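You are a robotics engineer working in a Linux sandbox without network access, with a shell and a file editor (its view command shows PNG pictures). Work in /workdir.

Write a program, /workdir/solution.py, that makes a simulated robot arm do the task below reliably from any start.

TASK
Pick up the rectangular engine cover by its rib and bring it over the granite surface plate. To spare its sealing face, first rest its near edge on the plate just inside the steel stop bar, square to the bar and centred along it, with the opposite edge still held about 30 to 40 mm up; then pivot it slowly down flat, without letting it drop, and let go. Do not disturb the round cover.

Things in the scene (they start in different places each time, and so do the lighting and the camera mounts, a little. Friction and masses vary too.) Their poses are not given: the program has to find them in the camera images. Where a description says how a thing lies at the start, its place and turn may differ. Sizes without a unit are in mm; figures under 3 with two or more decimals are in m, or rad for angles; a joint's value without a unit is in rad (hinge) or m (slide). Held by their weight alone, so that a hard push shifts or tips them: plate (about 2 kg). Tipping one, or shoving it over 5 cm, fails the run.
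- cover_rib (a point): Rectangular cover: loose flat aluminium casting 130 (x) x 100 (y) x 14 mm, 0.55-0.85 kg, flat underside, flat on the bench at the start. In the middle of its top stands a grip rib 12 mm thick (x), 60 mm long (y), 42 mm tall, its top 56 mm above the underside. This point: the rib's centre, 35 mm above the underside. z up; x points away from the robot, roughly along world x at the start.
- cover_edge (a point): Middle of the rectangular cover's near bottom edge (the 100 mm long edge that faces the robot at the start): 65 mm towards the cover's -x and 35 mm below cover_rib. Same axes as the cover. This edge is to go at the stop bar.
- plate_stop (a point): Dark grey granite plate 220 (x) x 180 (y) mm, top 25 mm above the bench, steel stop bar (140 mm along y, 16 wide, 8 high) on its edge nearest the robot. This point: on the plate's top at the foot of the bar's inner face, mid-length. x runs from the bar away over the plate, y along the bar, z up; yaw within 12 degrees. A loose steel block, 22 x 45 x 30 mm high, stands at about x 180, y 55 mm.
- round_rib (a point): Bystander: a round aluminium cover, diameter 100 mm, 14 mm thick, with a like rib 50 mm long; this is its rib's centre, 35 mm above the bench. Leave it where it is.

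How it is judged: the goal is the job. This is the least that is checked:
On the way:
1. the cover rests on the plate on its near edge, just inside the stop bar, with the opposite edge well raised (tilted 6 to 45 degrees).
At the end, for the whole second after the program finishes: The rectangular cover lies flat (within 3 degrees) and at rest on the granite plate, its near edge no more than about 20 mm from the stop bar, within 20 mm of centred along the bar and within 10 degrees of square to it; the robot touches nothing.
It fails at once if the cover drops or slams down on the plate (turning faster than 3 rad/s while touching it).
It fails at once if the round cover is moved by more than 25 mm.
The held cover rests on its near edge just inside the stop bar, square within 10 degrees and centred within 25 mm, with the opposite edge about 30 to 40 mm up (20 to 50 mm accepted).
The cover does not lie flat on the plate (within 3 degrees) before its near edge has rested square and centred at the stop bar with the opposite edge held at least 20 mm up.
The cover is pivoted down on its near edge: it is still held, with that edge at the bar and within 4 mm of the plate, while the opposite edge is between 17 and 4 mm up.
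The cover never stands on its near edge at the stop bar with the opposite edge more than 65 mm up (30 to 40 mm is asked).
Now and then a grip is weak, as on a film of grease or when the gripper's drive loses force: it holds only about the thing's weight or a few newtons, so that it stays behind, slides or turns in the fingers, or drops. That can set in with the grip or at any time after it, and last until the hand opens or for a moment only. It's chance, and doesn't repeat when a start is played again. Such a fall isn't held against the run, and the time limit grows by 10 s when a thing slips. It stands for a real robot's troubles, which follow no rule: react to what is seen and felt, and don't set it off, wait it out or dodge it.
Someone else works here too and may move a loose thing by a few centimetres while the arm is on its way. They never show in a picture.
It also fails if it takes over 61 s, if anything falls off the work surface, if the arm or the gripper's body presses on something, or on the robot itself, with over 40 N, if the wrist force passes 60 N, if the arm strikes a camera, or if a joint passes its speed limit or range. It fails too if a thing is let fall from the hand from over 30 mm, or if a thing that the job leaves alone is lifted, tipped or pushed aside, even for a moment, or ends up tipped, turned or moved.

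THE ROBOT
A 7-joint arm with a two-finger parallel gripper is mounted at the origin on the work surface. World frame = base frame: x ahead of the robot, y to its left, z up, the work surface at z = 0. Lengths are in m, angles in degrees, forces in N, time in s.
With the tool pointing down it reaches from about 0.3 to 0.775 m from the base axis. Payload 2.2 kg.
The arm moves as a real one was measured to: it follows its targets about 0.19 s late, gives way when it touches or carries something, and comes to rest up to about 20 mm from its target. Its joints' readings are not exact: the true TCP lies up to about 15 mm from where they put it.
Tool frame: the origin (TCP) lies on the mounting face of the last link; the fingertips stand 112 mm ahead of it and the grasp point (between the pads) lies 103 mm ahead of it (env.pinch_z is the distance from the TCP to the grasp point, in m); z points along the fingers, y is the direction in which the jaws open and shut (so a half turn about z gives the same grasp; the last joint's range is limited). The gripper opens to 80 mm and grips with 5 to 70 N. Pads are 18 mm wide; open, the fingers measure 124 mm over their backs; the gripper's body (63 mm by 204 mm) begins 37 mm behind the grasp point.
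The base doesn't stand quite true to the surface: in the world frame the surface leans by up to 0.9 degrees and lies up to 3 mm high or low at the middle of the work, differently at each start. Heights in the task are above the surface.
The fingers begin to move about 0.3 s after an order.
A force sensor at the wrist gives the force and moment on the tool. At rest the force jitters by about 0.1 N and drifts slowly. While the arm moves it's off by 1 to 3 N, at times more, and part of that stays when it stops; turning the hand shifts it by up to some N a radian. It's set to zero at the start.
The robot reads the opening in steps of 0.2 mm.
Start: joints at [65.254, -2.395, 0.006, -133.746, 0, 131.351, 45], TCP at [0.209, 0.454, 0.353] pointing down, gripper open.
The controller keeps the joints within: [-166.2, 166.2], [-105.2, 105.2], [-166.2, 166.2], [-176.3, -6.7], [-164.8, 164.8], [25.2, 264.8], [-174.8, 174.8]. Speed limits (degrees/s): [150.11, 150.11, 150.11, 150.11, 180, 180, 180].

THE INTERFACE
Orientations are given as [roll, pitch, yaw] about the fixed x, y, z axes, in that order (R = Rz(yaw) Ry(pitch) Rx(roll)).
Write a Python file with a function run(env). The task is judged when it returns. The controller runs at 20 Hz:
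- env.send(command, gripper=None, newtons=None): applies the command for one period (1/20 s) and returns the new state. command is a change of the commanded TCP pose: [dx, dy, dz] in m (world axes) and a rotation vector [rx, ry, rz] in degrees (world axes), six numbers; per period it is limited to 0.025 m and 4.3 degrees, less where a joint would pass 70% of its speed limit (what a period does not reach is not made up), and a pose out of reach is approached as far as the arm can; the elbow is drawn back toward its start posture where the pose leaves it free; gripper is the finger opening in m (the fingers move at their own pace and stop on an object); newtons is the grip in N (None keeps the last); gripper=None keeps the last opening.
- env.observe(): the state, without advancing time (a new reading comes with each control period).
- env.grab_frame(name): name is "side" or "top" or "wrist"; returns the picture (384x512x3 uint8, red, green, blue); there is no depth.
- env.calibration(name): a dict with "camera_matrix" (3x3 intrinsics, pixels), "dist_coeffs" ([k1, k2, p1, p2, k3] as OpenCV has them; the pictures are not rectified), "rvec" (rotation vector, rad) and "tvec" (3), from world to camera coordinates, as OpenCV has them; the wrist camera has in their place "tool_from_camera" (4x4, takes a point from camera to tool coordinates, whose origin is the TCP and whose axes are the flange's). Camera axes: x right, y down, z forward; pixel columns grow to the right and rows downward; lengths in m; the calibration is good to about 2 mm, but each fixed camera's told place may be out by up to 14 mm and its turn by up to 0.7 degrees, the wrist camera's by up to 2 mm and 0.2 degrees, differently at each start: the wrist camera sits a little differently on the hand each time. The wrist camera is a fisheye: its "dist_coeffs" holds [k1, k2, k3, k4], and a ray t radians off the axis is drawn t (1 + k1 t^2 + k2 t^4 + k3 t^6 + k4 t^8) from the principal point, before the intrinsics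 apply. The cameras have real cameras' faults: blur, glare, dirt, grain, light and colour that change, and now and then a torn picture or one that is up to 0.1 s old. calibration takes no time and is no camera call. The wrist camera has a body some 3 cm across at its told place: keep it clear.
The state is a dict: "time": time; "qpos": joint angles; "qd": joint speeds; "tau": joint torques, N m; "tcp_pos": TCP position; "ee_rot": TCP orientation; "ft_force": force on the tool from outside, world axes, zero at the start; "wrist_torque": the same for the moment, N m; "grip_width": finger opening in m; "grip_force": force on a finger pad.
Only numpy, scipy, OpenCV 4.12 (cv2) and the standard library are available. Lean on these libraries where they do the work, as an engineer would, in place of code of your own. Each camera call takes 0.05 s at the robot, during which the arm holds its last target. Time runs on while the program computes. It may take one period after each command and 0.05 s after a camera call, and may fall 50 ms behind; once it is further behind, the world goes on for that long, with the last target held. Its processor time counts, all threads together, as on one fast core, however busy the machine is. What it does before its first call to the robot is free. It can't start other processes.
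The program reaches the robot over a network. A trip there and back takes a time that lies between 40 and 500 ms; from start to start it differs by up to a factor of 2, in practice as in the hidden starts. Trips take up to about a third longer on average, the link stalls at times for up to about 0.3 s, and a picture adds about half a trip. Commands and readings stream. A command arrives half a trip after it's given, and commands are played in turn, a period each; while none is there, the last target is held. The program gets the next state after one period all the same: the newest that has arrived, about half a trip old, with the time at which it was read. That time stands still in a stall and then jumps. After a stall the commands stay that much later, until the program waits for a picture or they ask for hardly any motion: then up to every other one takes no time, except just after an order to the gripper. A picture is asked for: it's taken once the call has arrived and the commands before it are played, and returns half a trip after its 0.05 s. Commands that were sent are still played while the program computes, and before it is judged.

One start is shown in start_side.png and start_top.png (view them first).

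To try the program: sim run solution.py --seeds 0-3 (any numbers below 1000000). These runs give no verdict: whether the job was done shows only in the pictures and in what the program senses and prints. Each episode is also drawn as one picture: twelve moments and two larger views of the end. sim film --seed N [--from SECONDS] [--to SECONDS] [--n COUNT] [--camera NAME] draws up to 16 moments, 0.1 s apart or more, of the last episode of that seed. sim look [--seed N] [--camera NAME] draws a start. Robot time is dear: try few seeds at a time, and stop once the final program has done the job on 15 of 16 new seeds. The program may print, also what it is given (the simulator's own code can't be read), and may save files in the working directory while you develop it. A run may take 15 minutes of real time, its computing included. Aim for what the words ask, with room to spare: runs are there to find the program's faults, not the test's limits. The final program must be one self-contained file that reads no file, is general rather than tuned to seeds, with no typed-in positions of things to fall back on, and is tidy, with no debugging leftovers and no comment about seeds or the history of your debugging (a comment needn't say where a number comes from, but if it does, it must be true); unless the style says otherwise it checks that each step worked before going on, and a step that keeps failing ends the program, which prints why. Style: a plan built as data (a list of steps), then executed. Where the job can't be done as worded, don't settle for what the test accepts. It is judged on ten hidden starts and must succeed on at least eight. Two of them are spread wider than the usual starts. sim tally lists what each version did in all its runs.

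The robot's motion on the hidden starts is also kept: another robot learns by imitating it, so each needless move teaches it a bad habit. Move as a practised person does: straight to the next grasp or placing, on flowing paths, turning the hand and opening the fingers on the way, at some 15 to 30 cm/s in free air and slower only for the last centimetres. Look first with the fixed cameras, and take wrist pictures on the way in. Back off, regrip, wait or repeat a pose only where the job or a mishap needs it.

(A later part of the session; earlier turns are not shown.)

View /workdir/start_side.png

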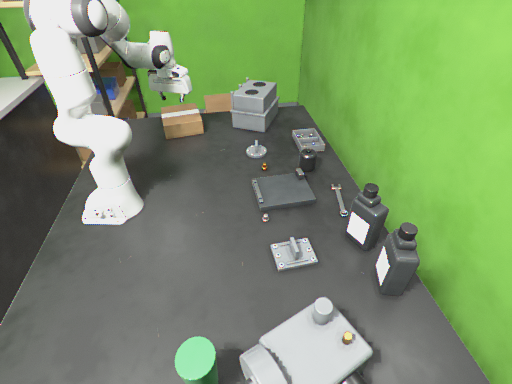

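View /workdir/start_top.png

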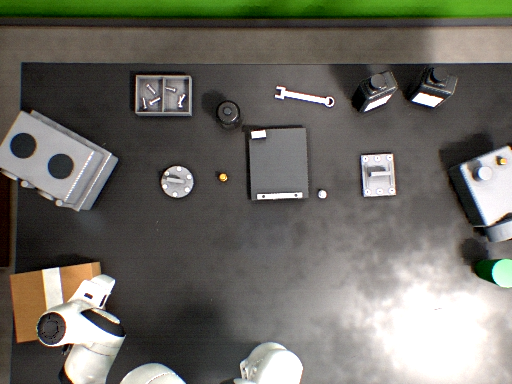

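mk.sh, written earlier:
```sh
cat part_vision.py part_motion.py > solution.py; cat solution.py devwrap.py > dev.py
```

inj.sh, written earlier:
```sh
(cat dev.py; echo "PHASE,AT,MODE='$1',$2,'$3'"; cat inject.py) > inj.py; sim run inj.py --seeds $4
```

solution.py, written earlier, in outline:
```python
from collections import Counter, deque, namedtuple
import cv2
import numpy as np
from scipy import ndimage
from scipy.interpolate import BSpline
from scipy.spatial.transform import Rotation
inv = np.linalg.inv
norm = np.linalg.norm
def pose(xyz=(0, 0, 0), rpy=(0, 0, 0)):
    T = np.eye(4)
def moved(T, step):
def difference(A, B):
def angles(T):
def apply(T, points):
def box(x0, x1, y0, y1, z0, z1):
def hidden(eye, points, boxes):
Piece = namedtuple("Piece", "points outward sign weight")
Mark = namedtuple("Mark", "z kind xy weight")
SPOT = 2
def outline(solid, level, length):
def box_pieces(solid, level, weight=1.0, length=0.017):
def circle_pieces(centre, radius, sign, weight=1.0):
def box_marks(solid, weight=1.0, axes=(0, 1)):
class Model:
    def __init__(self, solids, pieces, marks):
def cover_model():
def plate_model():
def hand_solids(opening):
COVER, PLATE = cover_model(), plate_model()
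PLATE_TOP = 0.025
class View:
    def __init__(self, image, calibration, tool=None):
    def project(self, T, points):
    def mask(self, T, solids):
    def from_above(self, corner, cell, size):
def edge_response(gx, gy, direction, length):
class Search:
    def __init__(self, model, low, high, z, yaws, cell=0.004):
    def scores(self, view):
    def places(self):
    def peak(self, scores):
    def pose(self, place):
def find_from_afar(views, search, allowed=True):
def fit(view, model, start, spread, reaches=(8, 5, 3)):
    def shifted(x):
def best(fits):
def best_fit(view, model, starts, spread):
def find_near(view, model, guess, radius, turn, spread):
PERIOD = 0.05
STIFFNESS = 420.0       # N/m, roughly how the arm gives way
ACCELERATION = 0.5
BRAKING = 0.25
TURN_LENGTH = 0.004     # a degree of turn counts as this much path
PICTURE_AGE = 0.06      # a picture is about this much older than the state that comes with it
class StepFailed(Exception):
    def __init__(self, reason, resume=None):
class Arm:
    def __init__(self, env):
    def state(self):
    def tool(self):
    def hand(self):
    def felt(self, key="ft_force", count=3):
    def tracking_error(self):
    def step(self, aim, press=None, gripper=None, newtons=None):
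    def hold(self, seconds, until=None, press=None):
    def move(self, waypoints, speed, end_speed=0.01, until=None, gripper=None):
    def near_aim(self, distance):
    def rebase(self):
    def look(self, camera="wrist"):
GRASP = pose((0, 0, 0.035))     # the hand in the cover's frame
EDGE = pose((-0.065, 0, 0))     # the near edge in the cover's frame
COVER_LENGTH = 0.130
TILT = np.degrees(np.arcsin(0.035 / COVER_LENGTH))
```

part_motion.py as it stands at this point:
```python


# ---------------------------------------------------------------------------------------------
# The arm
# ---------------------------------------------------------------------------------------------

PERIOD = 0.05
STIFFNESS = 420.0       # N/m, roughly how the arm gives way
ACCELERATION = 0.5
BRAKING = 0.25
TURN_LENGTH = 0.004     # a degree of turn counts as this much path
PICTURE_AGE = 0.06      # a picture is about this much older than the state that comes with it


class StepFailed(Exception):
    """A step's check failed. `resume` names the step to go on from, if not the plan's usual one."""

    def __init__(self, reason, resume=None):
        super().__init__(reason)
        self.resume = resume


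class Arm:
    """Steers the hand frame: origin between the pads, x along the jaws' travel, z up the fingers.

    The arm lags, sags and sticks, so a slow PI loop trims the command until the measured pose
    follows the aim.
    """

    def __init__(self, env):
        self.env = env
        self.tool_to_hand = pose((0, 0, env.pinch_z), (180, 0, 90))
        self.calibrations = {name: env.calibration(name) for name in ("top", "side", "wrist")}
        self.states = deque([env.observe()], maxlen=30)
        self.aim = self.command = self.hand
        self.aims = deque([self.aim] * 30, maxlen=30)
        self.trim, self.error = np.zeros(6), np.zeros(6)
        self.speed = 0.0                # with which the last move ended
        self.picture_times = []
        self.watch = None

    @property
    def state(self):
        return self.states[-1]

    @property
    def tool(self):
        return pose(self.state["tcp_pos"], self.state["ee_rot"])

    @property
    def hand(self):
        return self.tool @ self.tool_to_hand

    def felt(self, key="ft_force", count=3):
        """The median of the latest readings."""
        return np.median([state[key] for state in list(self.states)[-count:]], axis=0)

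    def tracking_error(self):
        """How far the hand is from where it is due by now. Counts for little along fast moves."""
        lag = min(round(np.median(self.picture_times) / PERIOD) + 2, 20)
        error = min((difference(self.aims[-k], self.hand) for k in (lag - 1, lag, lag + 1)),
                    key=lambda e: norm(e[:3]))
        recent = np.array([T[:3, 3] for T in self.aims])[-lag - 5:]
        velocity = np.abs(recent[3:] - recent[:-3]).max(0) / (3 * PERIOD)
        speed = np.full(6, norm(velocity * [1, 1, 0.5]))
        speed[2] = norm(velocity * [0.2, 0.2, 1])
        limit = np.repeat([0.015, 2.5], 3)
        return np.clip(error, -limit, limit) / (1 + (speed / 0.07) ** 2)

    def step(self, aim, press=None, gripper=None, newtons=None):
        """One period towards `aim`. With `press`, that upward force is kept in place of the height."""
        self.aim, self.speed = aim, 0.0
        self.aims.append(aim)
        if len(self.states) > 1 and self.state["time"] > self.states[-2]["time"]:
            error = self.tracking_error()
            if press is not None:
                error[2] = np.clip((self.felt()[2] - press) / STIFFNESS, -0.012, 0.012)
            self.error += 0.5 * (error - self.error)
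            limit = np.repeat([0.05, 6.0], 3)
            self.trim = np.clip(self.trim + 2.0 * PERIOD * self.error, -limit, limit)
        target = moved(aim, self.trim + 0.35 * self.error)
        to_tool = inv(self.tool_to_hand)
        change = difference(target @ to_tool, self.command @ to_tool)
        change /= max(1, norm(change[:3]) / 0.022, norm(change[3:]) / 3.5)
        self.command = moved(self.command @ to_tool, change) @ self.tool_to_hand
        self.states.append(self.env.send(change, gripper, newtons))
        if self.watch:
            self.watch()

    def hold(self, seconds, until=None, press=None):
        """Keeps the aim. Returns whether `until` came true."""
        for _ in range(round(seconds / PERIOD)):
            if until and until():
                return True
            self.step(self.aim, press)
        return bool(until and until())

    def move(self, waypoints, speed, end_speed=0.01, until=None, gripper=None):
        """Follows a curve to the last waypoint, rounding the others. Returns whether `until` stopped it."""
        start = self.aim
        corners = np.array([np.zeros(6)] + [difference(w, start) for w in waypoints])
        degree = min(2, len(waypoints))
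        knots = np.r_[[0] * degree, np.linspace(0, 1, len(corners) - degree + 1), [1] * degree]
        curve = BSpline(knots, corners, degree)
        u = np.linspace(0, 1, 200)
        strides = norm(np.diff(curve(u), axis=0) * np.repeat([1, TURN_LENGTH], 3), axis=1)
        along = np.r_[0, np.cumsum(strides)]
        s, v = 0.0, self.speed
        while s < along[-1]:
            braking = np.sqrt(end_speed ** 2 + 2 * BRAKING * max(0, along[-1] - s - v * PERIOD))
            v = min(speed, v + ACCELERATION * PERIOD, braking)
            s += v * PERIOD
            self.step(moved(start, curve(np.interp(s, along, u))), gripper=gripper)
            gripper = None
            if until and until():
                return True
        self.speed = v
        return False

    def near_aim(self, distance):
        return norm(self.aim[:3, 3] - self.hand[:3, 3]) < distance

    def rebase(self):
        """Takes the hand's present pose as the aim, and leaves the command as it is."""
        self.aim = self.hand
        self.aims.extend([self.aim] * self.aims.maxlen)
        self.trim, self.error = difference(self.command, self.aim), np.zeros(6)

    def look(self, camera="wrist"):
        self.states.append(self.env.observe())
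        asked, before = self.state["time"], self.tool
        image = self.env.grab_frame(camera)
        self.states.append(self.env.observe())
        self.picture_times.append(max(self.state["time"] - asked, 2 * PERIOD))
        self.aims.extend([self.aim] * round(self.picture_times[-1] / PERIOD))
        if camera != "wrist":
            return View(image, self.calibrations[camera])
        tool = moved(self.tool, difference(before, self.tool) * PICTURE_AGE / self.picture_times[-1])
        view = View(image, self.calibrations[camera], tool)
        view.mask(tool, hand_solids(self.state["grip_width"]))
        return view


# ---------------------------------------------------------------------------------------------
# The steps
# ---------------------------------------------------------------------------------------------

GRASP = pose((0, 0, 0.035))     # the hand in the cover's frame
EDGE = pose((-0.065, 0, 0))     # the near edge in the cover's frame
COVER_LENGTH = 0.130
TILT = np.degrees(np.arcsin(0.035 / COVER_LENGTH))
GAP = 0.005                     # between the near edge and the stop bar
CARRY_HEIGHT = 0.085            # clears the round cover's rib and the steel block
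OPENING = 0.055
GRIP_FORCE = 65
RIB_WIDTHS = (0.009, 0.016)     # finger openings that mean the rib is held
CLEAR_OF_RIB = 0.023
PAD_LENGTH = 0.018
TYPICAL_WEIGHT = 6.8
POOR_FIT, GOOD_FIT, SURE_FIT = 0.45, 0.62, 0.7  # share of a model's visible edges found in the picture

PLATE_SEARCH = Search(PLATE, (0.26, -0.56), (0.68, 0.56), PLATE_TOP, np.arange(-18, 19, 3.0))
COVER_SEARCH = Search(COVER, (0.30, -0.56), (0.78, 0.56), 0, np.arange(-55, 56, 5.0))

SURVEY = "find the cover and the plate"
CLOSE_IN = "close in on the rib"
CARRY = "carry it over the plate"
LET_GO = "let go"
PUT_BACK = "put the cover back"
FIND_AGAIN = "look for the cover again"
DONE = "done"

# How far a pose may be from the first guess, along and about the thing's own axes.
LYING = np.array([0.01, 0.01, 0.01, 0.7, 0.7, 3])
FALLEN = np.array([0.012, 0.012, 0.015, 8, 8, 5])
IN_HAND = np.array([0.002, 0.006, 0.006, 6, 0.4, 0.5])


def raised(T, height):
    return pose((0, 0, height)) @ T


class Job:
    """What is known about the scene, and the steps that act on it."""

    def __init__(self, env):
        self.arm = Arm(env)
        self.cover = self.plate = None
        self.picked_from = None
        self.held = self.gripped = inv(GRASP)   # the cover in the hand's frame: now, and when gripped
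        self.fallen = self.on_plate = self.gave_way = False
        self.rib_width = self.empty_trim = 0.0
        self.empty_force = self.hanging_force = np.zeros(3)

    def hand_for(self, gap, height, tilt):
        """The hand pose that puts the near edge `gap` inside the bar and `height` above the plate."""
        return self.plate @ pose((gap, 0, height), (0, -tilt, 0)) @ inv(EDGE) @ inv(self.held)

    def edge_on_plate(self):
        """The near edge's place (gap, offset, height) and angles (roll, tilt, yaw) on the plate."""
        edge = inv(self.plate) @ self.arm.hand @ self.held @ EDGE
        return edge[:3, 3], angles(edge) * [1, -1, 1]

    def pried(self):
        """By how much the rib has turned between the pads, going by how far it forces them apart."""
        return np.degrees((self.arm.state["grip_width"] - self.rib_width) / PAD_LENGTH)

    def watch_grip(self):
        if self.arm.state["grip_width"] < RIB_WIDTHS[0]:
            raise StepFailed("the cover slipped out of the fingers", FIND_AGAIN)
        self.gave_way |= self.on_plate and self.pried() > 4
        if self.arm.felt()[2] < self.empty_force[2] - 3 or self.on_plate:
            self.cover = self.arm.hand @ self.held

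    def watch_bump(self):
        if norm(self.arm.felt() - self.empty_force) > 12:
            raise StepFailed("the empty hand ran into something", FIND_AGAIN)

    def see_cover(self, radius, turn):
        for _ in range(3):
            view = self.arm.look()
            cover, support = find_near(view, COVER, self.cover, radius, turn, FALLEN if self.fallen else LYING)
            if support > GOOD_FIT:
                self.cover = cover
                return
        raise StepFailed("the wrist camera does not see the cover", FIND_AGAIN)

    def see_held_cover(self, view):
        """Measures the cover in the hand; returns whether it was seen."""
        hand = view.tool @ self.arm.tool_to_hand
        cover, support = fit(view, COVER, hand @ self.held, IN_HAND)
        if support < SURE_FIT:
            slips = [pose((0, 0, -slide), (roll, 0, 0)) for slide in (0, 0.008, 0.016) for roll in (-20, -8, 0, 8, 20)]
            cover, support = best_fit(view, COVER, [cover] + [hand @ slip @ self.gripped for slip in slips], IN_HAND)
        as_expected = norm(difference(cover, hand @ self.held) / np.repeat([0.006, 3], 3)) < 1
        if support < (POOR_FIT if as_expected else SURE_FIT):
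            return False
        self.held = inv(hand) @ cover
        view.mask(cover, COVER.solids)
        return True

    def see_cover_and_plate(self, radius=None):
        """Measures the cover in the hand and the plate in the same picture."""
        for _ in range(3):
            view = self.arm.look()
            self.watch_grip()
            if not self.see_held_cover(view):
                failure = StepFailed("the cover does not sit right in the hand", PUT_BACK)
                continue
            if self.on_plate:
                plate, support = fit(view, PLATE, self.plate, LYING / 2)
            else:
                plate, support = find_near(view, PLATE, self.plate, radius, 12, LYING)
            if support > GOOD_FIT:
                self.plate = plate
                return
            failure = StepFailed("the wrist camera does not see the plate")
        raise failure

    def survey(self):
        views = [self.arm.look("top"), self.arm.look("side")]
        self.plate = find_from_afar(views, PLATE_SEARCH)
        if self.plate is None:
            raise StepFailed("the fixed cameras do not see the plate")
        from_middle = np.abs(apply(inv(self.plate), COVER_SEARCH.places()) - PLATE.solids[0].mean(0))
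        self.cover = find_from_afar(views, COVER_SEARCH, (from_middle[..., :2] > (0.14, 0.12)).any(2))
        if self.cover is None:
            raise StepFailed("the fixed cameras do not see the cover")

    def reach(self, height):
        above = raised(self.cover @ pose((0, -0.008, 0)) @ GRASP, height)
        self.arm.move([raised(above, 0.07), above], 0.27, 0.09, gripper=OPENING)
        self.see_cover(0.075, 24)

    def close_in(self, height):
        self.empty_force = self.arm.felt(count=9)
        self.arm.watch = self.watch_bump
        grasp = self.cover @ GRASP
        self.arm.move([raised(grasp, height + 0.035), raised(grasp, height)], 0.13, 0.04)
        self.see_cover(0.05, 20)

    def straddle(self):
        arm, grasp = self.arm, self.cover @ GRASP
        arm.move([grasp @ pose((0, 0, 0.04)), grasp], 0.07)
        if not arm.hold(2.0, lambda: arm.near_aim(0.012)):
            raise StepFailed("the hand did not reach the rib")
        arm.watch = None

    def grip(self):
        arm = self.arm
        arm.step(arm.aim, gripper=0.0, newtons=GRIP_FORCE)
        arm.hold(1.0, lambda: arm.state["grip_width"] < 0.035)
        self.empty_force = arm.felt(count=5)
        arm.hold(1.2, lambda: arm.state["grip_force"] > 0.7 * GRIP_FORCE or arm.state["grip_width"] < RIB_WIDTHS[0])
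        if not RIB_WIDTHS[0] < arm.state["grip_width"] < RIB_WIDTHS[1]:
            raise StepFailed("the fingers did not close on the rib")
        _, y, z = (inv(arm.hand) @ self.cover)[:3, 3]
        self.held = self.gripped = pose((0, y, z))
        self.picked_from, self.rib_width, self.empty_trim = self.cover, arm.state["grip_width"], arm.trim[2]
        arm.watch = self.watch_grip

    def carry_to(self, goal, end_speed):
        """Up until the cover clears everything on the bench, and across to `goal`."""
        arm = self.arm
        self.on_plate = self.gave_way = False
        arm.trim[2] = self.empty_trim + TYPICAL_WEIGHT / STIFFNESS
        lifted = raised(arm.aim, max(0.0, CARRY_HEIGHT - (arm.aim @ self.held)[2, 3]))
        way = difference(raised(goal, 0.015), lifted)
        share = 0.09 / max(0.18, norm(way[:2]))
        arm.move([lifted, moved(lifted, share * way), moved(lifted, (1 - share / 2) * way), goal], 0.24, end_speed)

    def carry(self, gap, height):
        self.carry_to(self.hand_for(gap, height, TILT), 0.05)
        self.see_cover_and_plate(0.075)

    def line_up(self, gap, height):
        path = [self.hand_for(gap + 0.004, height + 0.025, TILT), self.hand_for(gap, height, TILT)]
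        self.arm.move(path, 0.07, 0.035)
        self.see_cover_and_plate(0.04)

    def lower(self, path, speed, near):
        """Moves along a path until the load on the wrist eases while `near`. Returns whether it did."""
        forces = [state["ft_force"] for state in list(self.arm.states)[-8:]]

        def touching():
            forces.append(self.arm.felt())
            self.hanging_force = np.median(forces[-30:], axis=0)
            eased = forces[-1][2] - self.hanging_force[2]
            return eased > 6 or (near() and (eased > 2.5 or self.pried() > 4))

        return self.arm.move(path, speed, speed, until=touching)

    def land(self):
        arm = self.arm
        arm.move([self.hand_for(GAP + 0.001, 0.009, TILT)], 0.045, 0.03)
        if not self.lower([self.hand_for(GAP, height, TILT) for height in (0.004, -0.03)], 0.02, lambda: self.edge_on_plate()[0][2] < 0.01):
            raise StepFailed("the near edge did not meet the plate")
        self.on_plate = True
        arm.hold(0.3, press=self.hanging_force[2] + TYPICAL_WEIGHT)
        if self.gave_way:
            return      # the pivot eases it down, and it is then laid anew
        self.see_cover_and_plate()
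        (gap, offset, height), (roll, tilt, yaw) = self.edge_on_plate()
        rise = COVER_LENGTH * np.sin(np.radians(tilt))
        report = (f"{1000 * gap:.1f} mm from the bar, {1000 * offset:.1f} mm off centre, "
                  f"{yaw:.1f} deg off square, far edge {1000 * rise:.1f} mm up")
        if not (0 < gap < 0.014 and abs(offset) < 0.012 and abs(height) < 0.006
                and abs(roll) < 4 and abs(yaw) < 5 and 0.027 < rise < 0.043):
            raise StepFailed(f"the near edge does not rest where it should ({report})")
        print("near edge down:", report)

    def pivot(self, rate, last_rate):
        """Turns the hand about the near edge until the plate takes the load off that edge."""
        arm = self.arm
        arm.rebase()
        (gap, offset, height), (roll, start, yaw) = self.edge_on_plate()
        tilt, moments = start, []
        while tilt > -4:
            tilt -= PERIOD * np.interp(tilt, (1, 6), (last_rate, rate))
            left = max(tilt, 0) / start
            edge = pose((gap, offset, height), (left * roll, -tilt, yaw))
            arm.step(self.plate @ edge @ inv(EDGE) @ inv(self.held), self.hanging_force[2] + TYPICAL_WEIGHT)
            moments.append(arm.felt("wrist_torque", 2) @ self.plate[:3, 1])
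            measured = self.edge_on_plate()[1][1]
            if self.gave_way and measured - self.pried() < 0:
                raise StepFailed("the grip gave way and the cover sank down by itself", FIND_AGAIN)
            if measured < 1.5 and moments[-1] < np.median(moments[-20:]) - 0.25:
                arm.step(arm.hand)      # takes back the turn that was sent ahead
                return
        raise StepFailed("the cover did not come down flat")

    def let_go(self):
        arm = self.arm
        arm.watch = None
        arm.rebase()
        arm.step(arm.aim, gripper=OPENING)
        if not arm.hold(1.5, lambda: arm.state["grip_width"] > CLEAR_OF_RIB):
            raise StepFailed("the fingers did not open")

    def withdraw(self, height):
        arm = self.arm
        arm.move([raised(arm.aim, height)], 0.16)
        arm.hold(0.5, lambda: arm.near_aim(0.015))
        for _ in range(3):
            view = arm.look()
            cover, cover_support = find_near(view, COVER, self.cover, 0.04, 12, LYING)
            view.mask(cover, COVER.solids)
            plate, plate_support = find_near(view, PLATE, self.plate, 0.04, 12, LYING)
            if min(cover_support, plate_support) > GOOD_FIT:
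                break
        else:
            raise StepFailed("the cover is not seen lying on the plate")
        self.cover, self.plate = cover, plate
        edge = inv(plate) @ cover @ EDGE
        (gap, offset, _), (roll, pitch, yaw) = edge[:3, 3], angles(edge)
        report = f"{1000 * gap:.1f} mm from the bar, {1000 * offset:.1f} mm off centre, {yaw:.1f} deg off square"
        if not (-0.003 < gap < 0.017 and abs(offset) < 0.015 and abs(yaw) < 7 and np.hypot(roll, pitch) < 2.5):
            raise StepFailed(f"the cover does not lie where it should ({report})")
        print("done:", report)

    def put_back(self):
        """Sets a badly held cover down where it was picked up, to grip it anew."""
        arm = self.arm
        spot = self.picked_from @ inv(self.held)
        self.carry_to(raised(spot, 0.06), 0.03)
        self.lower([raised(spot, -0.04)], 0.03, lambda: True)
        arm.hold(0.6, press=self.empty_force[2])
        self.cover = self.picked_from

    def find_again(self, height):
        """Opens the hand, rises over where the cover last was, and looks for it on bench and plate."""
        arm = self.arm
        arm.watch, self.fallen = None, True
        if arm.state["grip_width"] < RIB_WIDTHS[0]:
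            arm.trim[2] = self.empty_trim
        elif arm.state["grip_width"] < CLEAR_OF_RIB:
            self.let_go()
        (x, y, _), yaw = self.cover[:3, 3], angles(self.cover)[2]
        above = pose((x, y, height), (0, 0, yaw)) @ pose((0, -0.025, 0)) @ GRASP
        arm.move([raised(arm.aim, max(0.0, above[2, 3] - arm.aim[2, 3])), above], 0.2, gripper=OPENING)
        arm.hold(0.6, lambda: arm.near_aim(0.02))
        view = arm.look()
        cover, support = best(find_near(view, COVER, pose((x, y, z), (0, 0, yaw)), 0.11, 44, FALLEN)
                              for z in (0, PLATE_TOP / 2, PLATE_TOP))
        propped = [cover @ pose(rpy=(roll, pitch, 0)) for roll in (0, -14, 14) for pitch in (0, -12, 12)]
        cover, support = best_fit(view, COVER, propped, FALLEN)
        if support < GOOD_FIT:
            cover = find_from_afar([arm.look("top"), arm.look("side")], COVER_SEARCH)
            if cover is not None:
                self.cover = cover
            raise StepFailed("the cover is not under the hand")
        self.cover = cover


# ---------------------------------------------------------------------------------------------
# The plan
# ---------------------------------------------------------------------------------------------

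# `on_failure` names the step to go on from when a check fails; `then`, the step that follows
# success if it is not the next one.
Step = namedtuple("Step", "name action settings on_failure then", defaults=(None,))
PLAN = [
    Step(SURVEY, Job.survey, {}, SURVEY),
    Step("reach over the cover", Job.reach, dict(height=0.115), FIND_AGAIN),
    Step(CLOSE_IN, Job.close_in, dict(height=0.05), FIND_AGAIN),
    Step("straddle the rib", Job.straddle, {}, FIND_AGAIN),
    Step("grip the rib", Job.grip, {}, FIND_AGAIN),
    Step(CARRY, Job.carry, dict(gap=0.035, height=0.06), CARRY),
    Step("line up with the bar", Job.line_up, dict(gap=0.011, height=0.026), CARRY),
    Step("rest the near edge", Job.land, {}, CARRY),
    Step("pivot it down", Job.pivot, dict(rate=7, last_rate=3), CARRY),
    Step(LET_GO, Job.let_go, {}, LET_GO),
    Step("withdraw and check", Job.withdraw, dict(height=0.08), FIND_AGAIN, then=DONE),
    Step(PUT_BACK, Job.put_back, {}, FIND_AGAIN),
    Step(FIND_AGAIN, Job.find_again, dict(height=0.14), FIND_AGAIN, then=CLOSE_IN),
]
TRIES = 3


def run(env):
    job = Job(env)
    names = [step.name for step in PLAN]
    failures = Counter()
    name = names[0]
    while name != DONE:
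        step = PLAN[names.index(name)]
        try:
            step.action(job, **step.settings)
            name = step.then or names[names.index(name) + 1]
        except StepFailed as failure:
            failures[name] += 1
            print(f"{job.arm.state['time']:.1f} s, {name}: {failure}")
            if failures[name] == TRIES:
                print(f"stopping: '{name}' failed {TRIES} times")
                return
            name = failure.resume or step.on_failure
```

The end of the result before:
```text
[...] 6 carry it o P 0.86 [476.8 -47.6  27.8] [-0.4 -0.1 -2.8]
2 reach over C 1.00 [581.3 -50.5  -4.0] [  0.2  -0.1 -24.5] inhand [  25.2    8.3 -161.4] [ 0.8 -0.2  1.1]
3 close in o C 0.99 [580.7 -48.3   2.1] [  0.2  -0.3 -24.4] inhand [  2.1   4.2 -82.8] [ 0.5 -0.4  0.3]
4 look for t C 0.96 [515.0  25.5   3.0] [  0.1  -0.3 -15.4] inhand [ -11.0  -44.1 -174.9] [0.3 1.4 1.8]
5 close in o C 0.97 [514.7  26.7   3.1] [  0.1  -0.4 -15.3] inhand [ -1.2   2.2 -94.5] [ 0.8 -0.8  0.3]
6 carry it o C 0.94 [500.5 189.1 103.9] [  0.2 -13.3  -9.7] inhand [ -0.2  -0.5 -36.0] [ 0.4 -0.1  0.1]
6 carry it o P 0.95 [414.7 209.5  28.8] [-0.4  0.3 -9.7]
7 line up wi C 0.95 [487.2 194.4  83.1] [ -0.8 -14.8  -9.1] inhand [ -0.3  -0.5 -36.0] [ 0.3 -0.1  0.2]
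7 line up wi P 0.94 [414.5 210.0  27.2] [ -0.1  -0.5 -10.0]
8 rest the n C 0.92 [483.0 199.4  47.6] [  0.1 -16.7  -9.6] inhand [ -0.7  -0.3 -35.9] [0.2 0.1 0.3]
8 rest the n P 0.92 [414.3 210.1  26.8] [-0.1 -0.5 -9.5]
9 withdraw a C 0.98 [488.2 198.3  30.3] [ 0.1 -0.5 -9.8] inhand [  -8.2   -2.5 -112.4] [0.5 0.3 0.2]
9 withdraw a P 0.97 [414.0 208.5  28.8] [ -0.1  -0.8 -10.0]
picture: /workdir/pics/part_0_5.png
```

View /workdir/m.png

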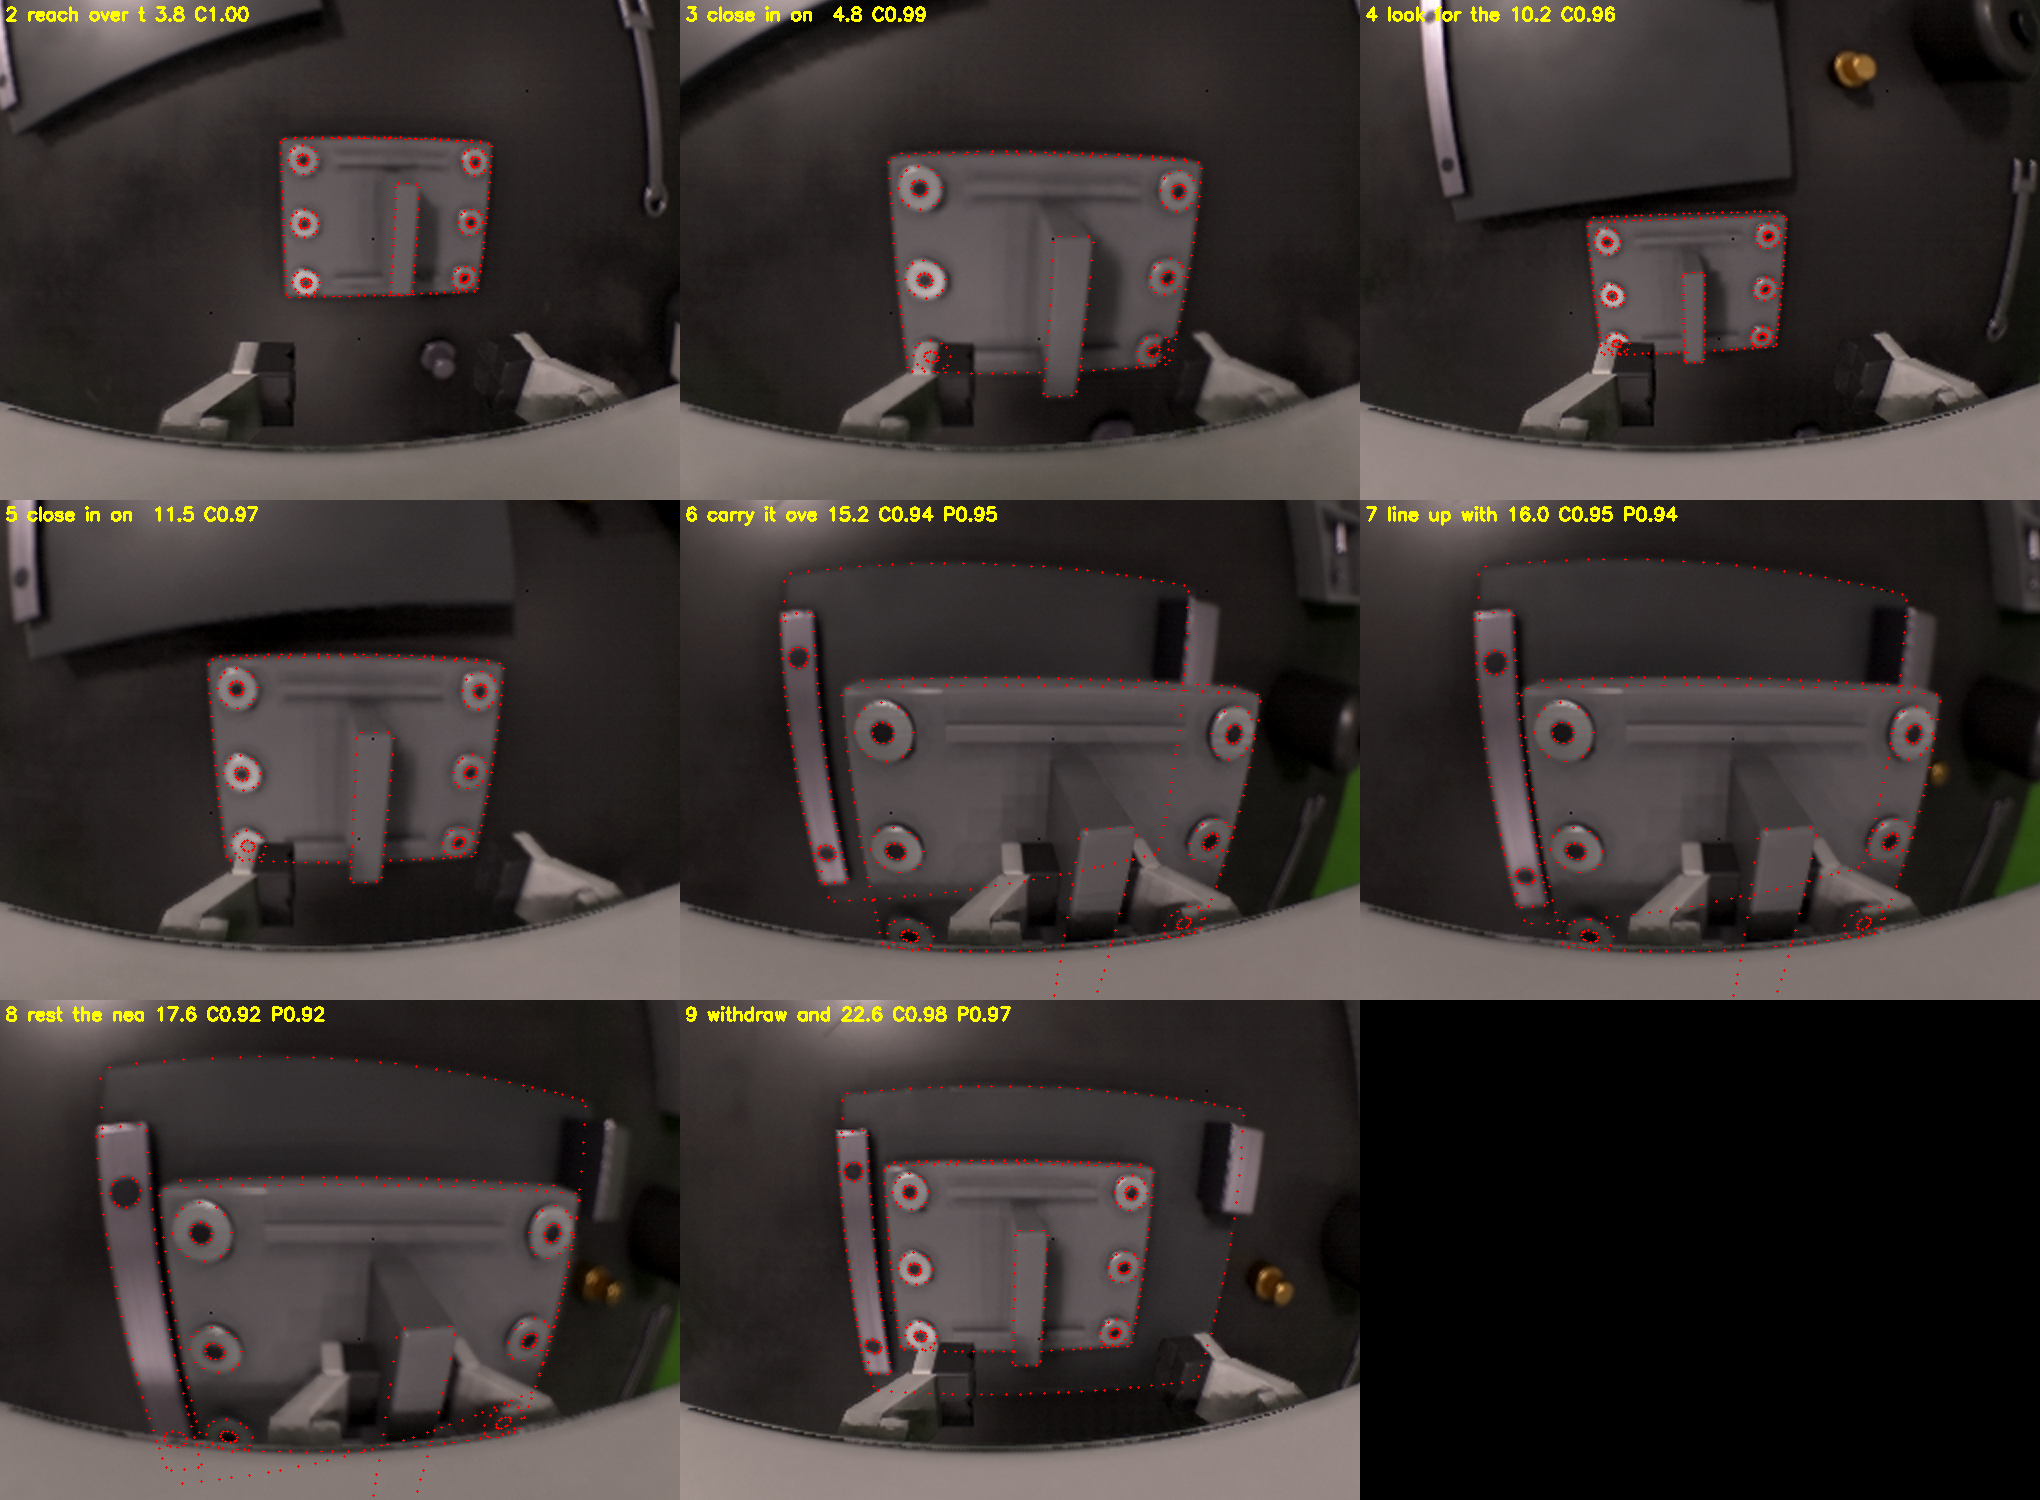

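```bash
cd /workdir; sed -i 's/if self.arm.felt()\[2\] < self.empty_force\[2\] - 3 or/if self.arm.state["ft_force"][2] < self.empty_force[2] - 3.5 or/; s/dict(height=0.14)/dict(height=0.16)/; s/pose((0, -0.025, 0))/pose((0, -0.03, 0))/' part_motion.py; sh mk.sh; sh inj.sh carry 22 drop 5; python3 show.py 104918; cp m.png m2.png
cat > spd.py <<'E'
import pickle,sys,numpy as np,cv2
from solution import pose
g=np.full((300*len(sys.argv[1:]),1500,3),255,'u1')
for k,n in enumerate(sys.argv[1:]):
    d=pickle.load(open(f'data/r_{n}.pkl','rb'));S=sorted({s['time']:s for s in [l[2] for l in d['log']]+[p[3] for p in d['pics']]}.items())
    t=np.array([a for a,_ in S]);p=np.array([(pose(s['tcp_pos'],s['ee_rot'])@[0,0,.1034,1])[:3] for _,s in S])
    v=np.linalg.norm(np.diff(p,axis=0),axis=1)/np.diff(t);y0=300*k+290
    for q in(0,.1,.2,.3):cv2.line(g,(0,int(y0-q*800)),(1500,int(y0-q*800)),(200,200,200))
    cv2.polylines(g,[np.c_[(t[1:]+t[:-1])*40,y0-v*800].astype('i4')],False,(0,0,255),2)
    cv2.polylines(g,[np.c_[t*80,y0-p[:,2]*1000].astype('i4')],False,(255,0,0),1)
    for s in d['steps']:cv2.putText(g,s[0][:7],(int(s[2]*80),y0-270),0,.5,0)
cv2.imwrite('m.png',g)
E
python3 spd.py 14787 10497 143557
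```

View /workdir/m2.png

View /workdir/m.png

```text
seed 5: ran (24.04 s, 0.31 s of it while the program computed)
  peaks (forces smoothed over 0.04 s; joint_speed as a share of its limit): {'wrist_N': 9.14, 'joint_speed': 0.29}
  printed:
    8.8 s, carry it over the plate: the cover slipped out of the fingers
    near edge down: 7.4 mm from the bar, 0.8 mm off centre, 0.1 deg off square, far edge 36.0 mm up
    done: 8.8 mm from the bar, 1.9 mm off centre, 0.5 deg off square
    data/r_104918.pkl trip 0.19 2C:1.00 3C:1.00 5C:0.98 6C:0.99 7C:0.93 7P:0.95 8C:0.95 8P:0.90 9C:0.90 9P:0.92 10C:0.95 10P:0.94
    find@0.0 reach@0.5 close@3.8 straddle@4.7 grip@5.6 carry@6.5 look@8.8 close@10.4 straddle@11.8 grip@12.8 carry@13.7 line@15.1 rest@16.0 pivot@17.7 let@20.9 withdraw@21.4
seed 5 drawn, picture: /workdir/pics/film_43_5.png
1 run
2 reach over C 1.00 [581.5 -50.7  -3.8] [  0.2  -0.1 -24.5] inhand [  25.6    7.7 -162.1] [ 0.8 -0.3  1.1]
3 close in o C 1.00 [580.6 -48.3   2.6] [  0.2  -0.3 -24.3] inhand [  2.0   4.1 -83.4] [ 0.6 -0.4  0.4]
5 look for t C 0.98 [527.3 138.9  29.1] [  0.6  -0.8 -15.7] inhand [ -18.4   54.4 -167.9] [0.5 1.1 0.2]
6 close in o C 0.99 [528.5 140.2  25.1] [  0.2  -0.4 -15.8] inhand [   2.2   10.2 -102.1] [-0.1 -0.3 -1.4]
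7 carry it o C 0.93 [502.4 197.1 105.6] [ -0.5 -12.9 -11.4] inhand [ -0.2  -1.8 -31.1] [ 0.3 -0.1  0.0]
7 carry it o P 0.95 [414.4 209.3  27.2] [-0.3  0.3 -9.7]
8 line up wi C 0.95 [484.4 195.3  82.9] [ -0.6 -15.3  -9.8] inhand [ -0.2  -1.8 -31.2] [ 0.4 -0.2  0.1]
8 line up wi P 0.90 [415.1 210.0  28.3] [-0.0 -0.6 -9.9]
9 rest the n C 0.90 [483.0 199.3  47.7] [  0.2 -16.8  -9.5] inhand [ -0.6  -1.6 -31.1] [ 0.3 -0.0  0.2]
9 rest the n P 0.92 [414.6 210.2  28.4] [-0.0 -0.7 -9.6]
10 withdraw a C 0.95 [487.0 197.9  31.7] [ 0.2 -0.5 -9.5] inhand [  -9.0   -3.7 -105.5] [0.6 0.2 0.2]
10 withdraw a P 0.94 [413.9 208.3  29.7] [ -0.2  -0.9 -10.0]
```

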